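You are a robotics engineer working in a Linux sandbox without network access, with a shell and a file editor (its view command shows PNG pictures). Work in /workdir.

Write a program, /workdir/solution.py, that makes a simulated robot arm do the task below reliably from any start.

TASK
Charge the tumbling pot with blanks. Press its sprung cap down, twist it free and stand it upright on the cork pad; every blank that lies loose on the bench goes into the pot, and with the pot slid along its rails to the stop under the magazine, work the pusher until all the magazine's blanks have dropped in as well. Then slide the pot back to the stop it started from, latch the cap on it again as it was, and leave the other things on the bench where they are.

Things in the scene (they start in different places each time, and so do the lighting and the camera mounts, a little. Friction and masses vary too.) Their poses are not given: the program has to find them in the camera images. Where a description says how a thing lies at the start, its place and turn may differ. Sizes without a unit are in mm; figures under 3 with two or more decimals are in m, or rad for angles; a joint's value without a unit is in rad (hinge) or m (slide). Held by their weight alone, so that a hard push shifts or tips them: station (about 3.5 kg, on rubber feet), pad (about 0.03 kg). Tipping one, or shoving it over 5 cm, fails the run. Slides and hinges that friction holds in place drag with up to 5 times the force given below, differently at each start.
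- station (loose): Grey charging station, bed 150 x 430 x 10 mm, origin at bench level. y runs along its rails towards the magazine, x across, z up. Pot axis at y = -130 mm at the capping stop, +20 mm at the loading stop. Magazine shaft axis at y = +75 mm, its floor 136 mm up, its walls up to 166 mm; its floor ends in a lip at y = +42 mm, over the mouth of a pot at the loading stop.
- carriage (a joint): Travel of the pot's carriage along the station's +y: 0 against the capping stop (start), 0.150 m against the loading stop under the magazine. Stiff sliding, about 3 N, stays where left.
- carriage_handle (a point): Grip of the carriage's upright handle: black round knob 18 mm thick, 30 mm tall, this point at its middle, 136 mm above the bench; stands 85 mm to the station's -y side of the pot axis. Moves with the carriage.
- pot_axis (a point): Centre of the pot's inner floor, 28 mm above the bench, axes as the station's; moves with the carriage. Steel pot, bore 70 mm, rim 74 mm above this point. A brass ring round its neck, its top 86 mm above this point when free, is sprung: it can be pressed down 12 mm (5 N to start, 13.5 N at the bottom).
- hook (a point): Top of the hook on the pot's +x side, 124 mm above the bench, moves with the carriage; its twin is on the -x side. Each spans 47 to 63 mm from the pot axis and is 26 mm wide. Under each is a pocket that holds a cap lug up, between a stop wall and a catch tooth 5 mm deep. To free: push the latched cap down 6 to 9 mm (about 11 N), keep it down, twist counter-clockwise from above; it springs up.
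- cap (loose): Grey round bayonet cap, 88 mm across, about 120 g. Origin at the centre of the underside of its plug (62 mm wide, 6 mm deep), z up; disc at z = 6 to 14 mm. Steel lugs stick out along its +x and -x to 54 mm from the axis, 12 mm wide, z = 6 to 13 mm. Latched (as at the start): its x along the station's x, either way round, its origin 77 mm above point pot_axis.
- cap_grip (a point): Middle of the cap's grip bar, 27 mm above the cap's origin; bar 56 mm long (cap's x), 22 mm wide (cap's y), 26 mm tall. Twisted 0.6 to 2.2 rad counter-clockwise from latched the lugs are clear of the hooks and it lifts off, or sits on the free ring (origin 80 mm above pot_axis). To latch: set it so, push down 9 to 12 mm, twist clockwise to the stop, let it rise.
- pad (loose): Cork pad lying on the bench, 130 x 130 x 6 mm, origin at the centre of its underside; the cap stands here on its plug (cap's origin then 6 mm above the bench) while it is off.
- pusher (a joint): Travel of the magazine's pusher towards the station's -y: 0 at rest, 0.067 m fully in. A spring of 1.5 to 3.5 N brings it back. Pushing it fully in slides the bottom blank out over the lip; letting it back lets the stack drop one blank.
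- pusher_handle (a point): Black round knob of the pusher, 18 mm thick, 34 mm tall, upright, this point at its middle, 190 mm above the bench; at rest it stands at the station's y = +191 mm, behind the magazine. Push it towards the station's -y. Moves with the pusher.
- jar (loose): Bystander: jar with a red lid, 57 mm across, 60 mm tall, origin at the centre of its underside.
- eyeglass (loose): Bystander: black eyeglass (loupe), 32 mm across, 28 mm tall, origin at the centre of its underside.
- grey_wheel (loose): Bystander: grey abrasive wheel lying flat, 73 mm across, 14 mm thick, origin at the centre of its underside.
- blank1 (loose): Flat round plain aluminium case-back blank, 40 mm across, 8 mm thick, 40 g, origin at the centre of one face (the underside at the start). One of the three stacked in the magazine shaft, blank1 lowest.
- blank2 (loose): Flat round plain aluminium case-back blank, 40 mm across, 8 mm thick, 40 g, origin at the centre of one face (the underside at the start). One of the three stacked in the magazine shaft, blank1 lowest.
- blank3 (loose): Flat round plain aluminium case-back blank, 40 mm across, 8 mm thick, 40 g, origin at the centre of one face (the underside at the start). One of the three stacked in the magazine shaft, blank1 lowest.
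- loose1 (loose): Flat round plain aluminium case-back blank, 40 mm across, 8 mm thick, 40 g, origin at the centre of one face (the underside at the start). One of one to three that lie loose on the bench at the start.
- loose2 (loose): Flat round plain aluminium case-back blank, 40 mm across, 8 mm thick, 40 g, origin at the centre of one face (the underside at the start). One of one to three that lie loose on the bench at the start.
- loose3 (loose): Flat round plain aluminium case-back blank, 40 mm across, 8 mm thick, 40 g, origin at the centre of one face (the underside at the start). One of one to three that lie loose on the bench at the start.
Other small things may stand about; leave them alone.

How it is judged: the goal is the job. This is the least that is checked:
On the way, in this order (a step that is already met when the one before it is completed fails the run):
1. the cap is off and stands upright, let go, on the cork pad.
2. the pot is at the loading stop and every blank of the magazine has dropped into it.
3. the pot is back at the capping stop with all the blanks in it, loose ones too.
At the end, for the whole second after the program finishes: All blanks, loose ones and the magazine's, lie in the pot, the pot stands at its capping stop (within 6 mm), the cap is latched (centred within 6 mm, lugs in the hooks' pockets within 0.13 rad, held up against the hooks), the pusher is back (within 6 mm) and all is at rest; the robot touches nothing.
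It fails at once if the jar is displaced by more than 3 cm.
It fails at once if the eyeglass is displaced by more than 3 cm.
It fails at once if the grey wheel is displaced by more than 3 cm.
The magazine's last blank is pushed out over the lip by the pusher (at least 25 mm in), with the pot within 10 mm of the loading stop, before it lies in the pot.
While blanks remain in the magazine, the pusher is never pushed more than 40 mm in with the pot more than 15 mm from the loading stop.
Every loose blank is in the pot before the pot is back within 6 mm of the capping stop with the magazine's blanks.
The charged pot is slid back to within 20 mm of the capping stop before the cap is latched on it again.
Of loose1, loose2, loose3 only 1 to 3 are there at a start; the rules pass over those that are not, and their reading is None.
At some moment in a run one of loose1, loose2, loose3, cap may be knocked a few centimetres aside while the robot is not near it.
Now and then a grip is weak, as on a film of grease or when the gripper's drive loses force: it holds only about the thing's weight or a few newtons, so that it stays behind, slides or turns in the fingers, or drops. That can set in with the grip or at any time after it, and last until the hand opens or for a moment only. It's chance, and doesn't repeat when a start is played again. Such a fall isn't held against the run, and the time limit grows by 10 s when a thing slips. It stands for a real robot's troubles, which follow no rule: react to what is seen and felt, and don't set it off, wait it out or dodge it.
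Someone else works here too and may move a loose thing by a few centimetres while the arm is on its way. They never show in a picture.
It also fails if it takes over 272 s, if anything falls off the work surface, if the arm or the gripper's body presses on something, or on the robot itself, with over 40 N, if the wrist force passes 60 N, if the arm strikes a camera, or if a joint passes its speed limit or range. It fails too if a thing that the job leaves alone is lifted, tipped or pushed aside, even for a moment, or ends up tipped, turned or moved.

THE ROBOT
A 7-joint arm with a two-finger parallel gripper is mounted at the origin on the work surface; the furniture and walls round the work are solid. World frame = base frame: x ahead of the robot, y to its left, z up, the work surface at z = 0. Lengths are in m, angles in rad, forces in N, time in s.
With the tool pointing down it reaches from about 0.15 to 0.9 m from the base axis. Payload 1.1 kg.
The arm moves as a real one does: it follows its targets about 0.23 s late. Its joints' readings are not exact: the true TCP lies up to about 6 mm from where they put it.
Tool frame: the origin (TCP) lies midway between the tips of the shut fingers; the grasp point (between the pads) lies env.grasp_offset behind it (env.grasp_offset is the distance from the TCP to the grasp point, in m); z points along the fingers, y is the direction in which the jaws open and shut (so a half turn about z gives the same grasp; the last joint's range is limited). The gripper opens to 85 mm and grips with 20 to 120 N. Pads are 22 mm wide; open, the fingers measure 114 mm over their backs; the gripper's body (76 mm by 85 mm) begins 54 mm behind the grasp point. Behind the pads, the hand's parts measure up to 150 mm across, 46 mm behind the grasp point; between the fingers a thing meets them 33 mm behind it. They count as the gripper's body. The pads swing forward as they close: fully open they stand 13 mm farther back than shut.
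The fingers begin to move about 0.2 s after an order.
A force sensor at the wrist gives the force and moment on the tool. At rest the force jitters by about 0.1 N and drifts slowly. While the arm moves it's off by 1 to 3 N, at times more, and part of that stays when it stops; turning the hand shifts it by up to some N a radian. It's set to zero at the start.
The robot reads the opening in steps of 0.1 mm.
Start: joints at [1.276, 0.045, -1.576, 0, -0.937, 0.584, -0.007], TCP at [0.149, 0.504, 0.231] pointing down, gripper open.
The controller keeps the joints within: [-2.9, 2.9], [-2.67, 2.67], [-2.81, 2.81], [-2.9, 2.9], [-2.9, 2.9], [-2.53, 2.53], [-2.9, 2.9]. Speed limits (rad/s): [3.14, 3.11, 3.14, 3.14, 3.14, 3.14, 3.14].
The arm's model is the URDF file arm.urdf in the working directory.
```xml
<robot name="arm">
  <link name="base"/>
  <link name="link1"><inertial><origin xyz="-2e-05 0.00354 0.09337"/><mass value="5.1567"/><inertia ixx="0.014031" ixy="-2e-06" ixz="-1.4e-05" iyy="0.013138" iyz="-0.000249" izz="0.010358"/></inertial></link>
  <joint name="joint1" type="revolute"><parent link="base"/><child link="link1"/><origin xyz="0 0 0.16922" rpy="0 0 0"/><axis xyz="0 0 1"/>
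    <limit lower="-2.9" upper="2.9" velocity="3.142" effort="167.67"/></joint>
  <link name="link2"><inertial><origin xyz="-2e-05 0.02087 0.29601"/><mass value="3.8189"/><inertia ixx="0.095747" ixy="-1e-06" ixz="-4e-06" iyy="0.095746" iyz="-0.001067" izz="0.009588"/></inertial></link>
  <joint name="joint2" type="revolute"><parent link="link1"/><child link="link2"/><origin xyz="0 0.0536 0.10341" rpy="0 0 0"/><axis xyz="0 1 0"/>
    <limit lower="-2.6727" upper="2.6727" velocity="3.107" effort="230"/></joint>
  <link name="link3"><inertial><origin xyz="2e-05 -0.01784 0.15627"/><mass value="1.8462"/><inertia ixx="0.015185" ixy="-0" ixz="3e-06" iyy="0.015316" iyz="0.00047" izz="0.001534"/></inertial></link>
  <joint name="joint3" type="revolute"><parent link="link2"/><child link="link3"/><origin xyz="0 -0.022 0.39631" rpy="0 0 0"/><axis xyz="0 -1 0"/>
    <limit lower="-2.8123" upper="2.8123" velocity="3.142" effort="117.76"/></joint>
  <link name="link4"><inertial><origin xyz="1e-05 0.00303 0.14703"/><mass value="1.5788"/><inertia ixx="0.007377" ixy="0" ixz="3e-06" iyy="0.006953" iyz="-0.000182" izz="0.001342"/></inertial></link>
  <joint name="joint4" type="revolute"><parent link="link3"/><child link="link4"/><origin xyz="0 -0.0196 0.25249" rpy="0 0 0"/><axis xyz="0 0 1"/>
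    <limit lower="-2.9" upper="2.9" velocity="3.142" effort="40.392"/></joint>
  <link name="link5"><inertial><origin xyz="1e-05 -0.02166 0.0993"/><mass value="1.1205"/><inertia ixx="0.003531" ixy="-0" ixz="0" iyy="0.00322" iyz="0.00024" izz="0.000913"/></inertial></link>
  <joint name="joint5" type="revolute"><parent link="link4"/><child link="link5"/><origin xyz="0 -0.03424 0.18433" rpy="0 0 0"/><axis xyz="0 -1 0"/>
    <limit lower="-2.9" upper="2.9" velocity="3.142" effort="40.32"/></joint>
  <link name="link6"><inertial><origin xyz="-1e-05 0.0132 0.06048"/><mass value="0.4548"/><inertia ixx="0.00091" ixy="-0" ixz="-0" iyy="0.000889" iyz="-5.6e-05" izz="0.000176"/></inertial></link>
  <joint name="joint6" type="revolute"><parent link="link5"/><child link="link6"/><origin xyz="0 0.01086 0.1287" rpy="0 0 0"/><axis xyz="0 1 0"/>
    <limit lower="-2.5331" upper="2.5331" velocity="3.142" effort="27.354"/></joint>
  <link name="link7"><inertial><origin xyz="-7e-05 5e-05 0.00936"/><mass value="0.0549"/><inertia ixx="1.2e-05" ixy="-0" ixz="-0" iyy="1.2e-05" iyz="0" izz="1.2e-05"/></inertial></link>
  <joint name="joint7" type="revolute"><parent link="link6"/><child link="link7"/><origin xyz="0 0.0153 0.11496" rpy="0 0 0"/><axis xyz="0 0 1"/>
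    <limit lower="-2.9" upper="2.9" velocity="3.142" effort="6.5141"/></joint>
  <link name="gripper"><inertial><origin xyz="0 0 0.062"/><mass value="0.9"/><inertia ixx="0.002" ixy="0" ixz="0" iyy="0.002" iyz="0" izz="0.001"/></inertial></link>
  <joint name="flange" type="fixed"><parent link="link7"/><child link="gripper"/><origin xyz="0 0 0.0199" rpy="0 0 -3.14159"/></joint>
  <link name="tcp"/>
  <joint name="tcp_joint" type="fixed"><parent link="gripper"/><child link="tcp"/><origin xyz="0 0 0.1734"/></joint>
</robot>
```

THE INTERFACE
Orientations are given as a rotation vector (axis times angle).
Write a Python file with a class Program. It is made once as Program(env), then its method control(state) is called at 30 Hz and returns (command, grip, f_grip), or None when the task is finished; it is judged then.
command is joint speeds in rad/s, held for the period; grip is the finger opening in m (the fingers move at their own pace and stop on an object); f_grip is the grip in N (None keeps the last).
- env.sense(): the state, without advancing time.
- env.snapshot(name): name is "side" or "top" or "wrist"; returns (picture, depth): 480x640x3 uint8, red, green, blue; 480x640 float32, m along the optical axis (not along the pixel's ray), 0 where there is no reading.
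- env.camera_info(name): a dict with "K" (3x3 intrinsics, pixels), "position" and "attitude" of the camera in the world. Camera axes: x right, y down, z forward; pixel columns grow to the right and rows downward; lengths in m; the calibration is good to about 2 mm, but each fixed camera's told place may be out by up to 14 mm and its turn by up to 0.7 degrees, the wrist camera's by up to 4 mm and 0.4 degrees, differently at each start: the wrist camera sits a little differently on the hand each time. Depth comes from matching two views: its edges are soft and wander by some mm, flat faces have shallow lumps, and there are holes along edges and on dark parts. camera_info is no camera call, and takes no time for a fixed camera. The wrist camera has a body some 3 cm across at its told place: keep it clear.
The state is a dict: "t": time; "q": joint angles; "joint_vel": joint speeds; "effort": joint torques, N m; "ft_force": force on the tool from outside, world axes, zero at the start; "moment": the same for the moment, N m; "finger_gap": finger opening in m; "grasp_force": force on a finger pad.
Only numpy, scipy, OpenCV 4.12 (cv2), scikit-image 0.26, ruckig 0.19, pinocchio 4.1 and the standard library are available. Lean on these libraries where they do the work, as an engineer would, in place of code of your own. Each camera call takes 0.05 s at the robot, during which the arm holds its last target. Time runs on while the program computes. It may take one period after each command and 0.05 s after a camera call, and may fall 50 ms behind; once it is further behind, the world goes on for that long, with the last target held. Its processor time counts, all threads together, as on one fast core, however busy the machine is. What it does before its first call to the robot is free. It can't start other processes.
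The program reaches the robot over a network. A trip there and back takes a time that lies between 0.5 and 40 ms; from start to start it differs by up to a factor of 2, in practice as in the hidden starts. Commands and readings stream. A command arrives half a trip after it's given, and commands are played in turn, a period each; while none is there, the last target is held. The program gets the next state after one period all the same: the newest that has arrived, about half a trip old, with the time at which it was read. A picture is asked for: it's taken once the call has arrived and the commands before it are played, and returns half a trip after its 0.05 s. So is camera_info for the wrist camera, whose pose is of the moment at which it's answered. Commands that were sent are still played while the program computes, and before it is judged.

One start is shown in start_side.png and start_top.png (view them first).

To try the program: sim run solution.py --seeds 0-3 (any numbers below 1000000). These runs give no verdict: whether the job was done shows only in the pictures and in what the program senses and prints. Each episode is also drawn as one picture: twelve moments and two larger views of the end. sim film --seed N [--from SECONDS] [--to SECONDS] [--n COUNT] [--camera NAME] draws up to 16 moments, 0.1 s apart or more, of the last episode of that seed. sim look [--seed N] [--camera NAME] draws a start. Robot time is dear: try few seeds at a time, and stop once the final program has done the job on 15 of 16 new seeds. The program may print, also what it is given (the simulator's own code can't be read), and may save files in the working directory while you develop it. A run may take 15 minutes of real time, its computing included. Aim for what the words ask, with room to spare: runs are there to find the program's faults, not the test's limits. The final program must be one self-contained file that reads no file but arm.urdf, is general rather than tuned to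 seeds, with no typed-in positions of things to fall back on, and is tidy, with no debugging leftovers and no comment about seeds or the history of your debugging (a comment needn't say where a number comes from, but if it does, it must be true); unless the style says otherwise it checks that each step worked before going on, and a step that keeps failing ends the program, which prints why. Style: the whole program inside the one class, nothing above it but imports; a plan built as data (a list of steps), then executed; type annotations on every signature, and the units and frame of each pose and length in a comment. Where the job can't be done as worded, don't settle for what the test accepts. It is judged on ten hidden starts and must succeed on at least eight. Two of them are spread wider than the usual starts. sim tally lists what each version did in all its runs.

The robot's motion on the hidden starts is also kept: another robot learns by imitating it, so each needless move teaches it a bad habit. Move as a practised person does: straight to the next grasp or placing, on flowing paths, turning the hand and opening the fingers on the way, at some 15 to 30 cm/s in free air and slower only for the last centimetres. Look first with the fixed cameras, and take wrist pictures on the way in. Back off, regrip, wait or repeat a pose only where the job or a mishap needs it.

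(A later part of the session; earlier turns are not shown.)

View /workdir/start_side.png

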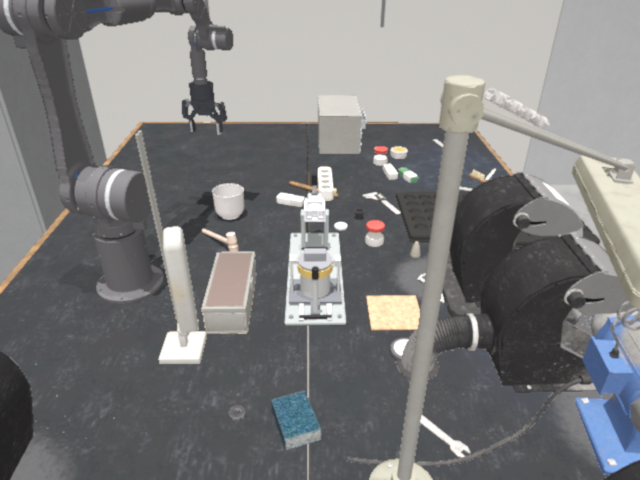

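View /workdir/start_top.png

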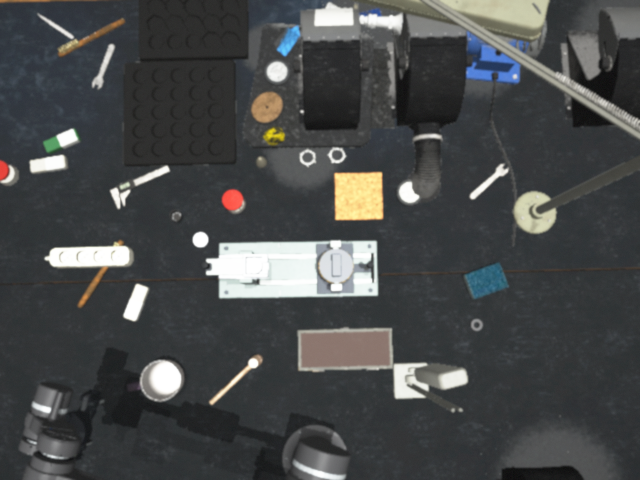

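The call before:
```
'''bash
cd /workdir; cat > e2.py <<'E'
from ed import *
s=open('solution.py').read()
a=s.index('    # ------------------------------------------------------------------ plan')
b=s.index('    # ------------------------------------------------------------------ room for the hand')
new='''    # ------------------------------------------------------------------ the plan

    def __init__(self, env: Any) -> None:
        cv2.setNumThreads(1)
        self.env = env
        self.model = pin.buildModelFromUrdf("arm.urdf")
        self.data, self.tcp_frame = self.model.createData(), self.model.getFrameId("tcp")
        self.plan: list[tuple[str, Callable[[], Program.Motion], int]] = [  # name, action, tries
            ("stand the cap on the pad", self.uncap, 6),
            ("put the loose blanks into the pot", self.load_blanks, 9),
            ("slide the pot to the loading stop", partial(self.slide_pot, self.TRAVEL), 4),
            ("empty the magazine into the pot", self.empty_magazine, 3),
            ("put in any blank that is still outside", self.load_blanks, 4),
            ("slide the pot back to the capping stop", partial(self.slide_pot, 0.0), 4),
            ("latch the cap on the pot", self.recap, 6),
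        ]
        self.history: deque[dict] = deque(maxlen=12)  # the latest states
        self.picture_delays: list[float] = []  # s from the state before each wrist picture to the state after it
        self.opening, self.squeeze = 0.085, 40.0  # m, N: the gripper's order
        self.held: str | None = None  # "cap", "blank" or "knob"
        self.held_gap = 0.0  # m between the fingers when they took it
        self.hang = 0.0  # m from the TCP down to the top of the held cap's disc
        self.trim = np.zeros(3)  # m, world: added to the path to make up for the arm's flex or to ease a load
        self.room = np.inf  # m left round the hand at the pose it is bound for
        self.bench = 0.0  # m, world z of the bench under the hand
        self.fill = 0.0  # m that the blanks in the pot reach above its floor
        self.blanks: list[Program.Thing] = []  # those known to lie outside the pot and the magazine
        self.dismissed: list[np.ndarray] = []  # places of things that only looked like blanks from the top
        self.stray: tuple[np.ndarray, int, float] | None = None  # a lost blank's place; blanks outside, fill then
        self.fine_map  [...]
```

View /workdir/m.png

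```text
seed 2: ran (47.31 s, 0.06 s of it while the program computed)
  peaks (forces smoothed over 0.04 s; joint_speed as a share of its limit): {'wrist_N': 34.2, 'joint_speed': 0.42}; upsets: ['pad was moved 19 mm at 7.6 s']
  printed:
    key 0.3571_-0.0147
    mount [ 0.0805  0.0093 -0.1415] blanks 3
    At 34.2 s, trying to slide the pot to the loading stop: the pot has not reached the stop.
    At 37.9 s, trying to slide the pot to the loading stop: the pot has not reached the stop.
    At 41.8 s, trying to slide the pot to the loading stop: the pot has not reached the stop.
    At 46.0 s, trying to slide the pot to the loading stop: the pot has not reached the stop.
    Stopped: could not slide the pot to the loading stop in 4 tries.
seed 2 drawn, picture: /workdir/pics/film_7_2.png
1 run
  1.4 #2 None [0.256 0.307 0.233] fill 0.000 bench -0.0043 yaw -0.1226 car 0.0005 nb 3 cpu 0.030 b0[0.5545 0.2478]h0.0083 b1[0.418  0.3672]h0.0080
  2.2 #3 None [0.361 0.102 0.232] fill 0.000 bench -0.0041 yaw -0.1226 car 0.0005 nb 3 cpu 0.032 b0[0.4213 0.3657]h0.0080
  2.9 #4 None [ 0.439 -0.045  0.232] fill 0.000 bench -0.0042 yaw -0.1287 car 0.0022 nb 3 cpu 0.029 mag[0.5063 0.068 ] pot[ 0.4806 -0.1307] cap[ 0.4803 -0.131 ]h0.1451 y3.03 t0.00
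  3.4 #5 None [ 0.479 -0.126  0.186] fill 0.000 bench -0.0044 yaw -0.1287 car -0.0005 nb 3 cpu 0.051 pot[ 0.482  -0.1336] cap[ 0.482  -0.1338]h0.1452 y3.00 t0.00 pad[ 0.695  -0.0754] b0[ 0.6094 -0.372 ]h0.0080
  7.3 #6 cap [ 0.555 -0.114  0.182] fill 0.000 bench -0.0052 yaw -0.1287 car -0.0005 nb 3 cpu 0.032 pad[ 0.6964 -0.0753] b0[ 0.6096 -0.3721]h0.0079
  7.8 #7 cap [ 0.668 -0.088  0.15 ] fill 0.000 bench -0.0055 yaw -0.1287 car -0.0005 nb 3 cpu 0.036 pad[ 0.7133 -0.0807]
  8.2 #8 cap [ 0.699 -0.077  0.083] fill 0.000 bench -0.0057 yaw -0.1287 car -0.0005 nb 3 cpu 0.033 pad[ 0.7133 -0.0807]
  9.6 #9 None [ 0.715 -0.081  0.071] fill 0.000 bench -0.0059 yaw -0.1287 car -0.0005 nb 3 cpu 0.032 cap[ 0.7136 -0.0815]h0.0459 y0.87 t0.00 pad[ 0.7133 -0.0807]
 10.3 #10 None [ 0.685 -0.165  0.099] fill 0.000 bench -0.0061 yaw -0.1287 car -0.0005 nb 3 cpu 0.037 cap[ 0.7149 -0.0825]h0.0459 y0.87 t0.00 pad[ 0.7139 -0.0813]
 10.9 #11 None [ 0.636 -0.296  0.099] fill 0.000 bench -0.0061 yaw -0.1287 car -0.0005 nb 3 cpu 0.040 pad[ 0.7139 -0.0814]
 11.4 #12 None [ 0.613 -0.371  0.052] fill 0.000 bench -0.0061 yaw -0.1287 car -0.0005 nb 3 cpu 0.026 b0[ 0.6117 -0.3717]h0.0080
 13.7 #13 blank [ 0.555 -0.261  0.165] fill 0.001 bench -0.0061 yaw -0.1287 car -0.0029 nb 2 cpu 0.055 pot[ 0.4855 -0.1364] pad[ 0.714 -0.086]
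 15.4 #14 None [ 0.484 -0.136  0.137] fill 0.009 bench -0.0057 yaw -0.1287 car -0.0001 nb 2 cpu 0.033 pot[ 0.4824 -0.1332] pad[ 0.714 -0.086]
 17.1 #15 None [0.548 0.211 0.222] fill 0.009 bench -0.0053 yaw -0.1287 car -0.0001 nb 2 cpu 0.036 pad[ 0.711  -0.0827] b0[0.5565 0.248 ]h0.0081 b1[0.4187 0.366 ]h0.0079
 17.7 #16 None [0.557 0.248 0.125] fill 0.009 bench -0.0054 yaw -0.1287 car -0.0001 nb 2 cpu 0.037 b0[0.5558 0.2501]h0.0082 b1[0.4188 0.3688]h0.0078
 18.1 #17 None [0.557 0.25  0.051] fill 0.009 bench -0.0055 yaw -0.1287 car -0.0001 nb 2 cpu 0.034 b0[0.5555 0.2502]h0.0081 b1[0.4177 0.3686]h0.0079
 21.4 #18 blank [ 0.5   -0.045  0.225] fill 0.009 bench -0.0048 yaw -0.1322 car 0.0021 nb 1 cpu 0.033 mag[0.5084 0.0666] pot[ 0.482 -0.132] pad[ 0.711  -0.0835]
 23.0 #19 None [ 0.481 -0.132  0.138] fill 0.017 bench -0.0049 yaw -0.1322 car 0.0007 nb 1 cpu 0.040 pot[ 0.4824 -0.1334] pad[ 0.7111 -0.0843]
 24.7 #20 None [0.438 0.211 0.18 ] fill 0.017 bench -0.0048 yaw -0.1322 car -0.0008 nb 1 cpu 0.028 mag[0.5042 0.0688] b0[0.4189 0.3675]h0.0078
 25.1 #21 None [0.427 0.313 0.128] fill 0.017 bench -0.0050 yaw -0.1322 car -0.0008 nb 1 cpu 0.028 b0[0.4175 0.3665]h0.0079
 25.5 #22 None [0.423 0.368 0.056] fill 0.017 bench -0.0052 yaw -0.1322 car -0.0008 nb 1 cpu 0.040 b0[0.4158 0.3671]h0.0079
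 28.4 #23 blank [ 0.466 -0.002  0.186] fill 0.017 bench -0.0046 yaw -0.1352 car 0.0024 nb 0 cpu 0.035 mag[0.5075 0.0667] pot[ 0.4805 -0.1316] pad[ 0.7111 -0.0843]
 30.1 #24 None [ 0.479 -0.131  0.138] fill 0.026 bench -0.0053 yaw -0.1352 car 0.0009 nb 0 cpu 0.040 pot[ 0.4821 -0.1333] pad[ 0.7111 -0.0843]
 30.7 #26 None [ 0.476 -0.163  0.171] fill 0.025 bench -0.0049 yaw -0.1352 car 0.0015 nb 0 cpu 0.033 pot[ 0.4828 -0.1328]
 34.2 #27 None [ 0.489 -0.065  0.138] fill 0.025 bench -0.0049 yaw -0.1352 car 0.1556 nb 0 cpu 0.045 pot[0.5018 0.0201]
 34.8 #28 None [ 0.491 -0.067  0.191] fill 0.025 bench -0.0048 yaw -0.1352 car 0.1557 nb 0 cpu 0.039 pot[0.502  0.0202] pad[ 0.7111 -0.0843]
 35.1 #29 None [ 0.491 -0.067  0.189] fill 0.025 bench -0.0048 yaw -0.1352 car 0.1556 nb 0 cpu 0.037 pot[0.5021 0.02  ] pad[ 0.7111 -0.0843]
 37.9 #30 None [ 0.492 -0.051  0.136] fill 0.025 bench -0.0048 yaw -0.1352 car 0.1682 nb 0 cpu 0.034 pot[0.5034 0.0327]
 38.5 #31 None [ 0.494 -0.052  0.189] fill 0.025 bench -0.0048 yaw -0.1352 car 0.1685 nb 0 cpu 0.043 pot[0.5038 0.0329] pad[ 0.7111 -0.0843]
 38.7 #32 None [ 0.494 -0.052  0.189] fill 0.025 bench -0.0048 yaw -0.1352 car 0.1686 nb 0 cpu 0.033 pot[0.5038 0.033 ] pad[ 0.7111 -0.0843]
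 41.8 #33 None [ 0.496 -0.024  0.136] fill 0.025 bench -0.0048 yaw -0.1352 car 0.1956 nb 0 cpu 0.042 pot[0.5071 0.0598] pad[ 0.711  -0.0838]
 42.3 #34 None [ 0.498 -0.024  0.19 ] fill 0.025 bench -0.0048 yaw -0.1352 car 0.1961 nb 0 cpu 0.048 pot[0.5075 0.0602] pad[ 0.711  -0.0837]
 42.6 #35 None [ 0.497 -0.024  0.189] fill 0.025 bench -0.0047 yaw -0.1352 car 0.1962 nb 0 cpu 0.048 pot[0.5074 0.0603] pad[ 0.711  -0.0837]
 46.0 #36 None [0.502 0.031 0.136] fill 0.025 bench -0.0048 yaw -0.1352 car 0.2517 nb 0 cpu 0.037 pot[0.5141 0.1154]
```

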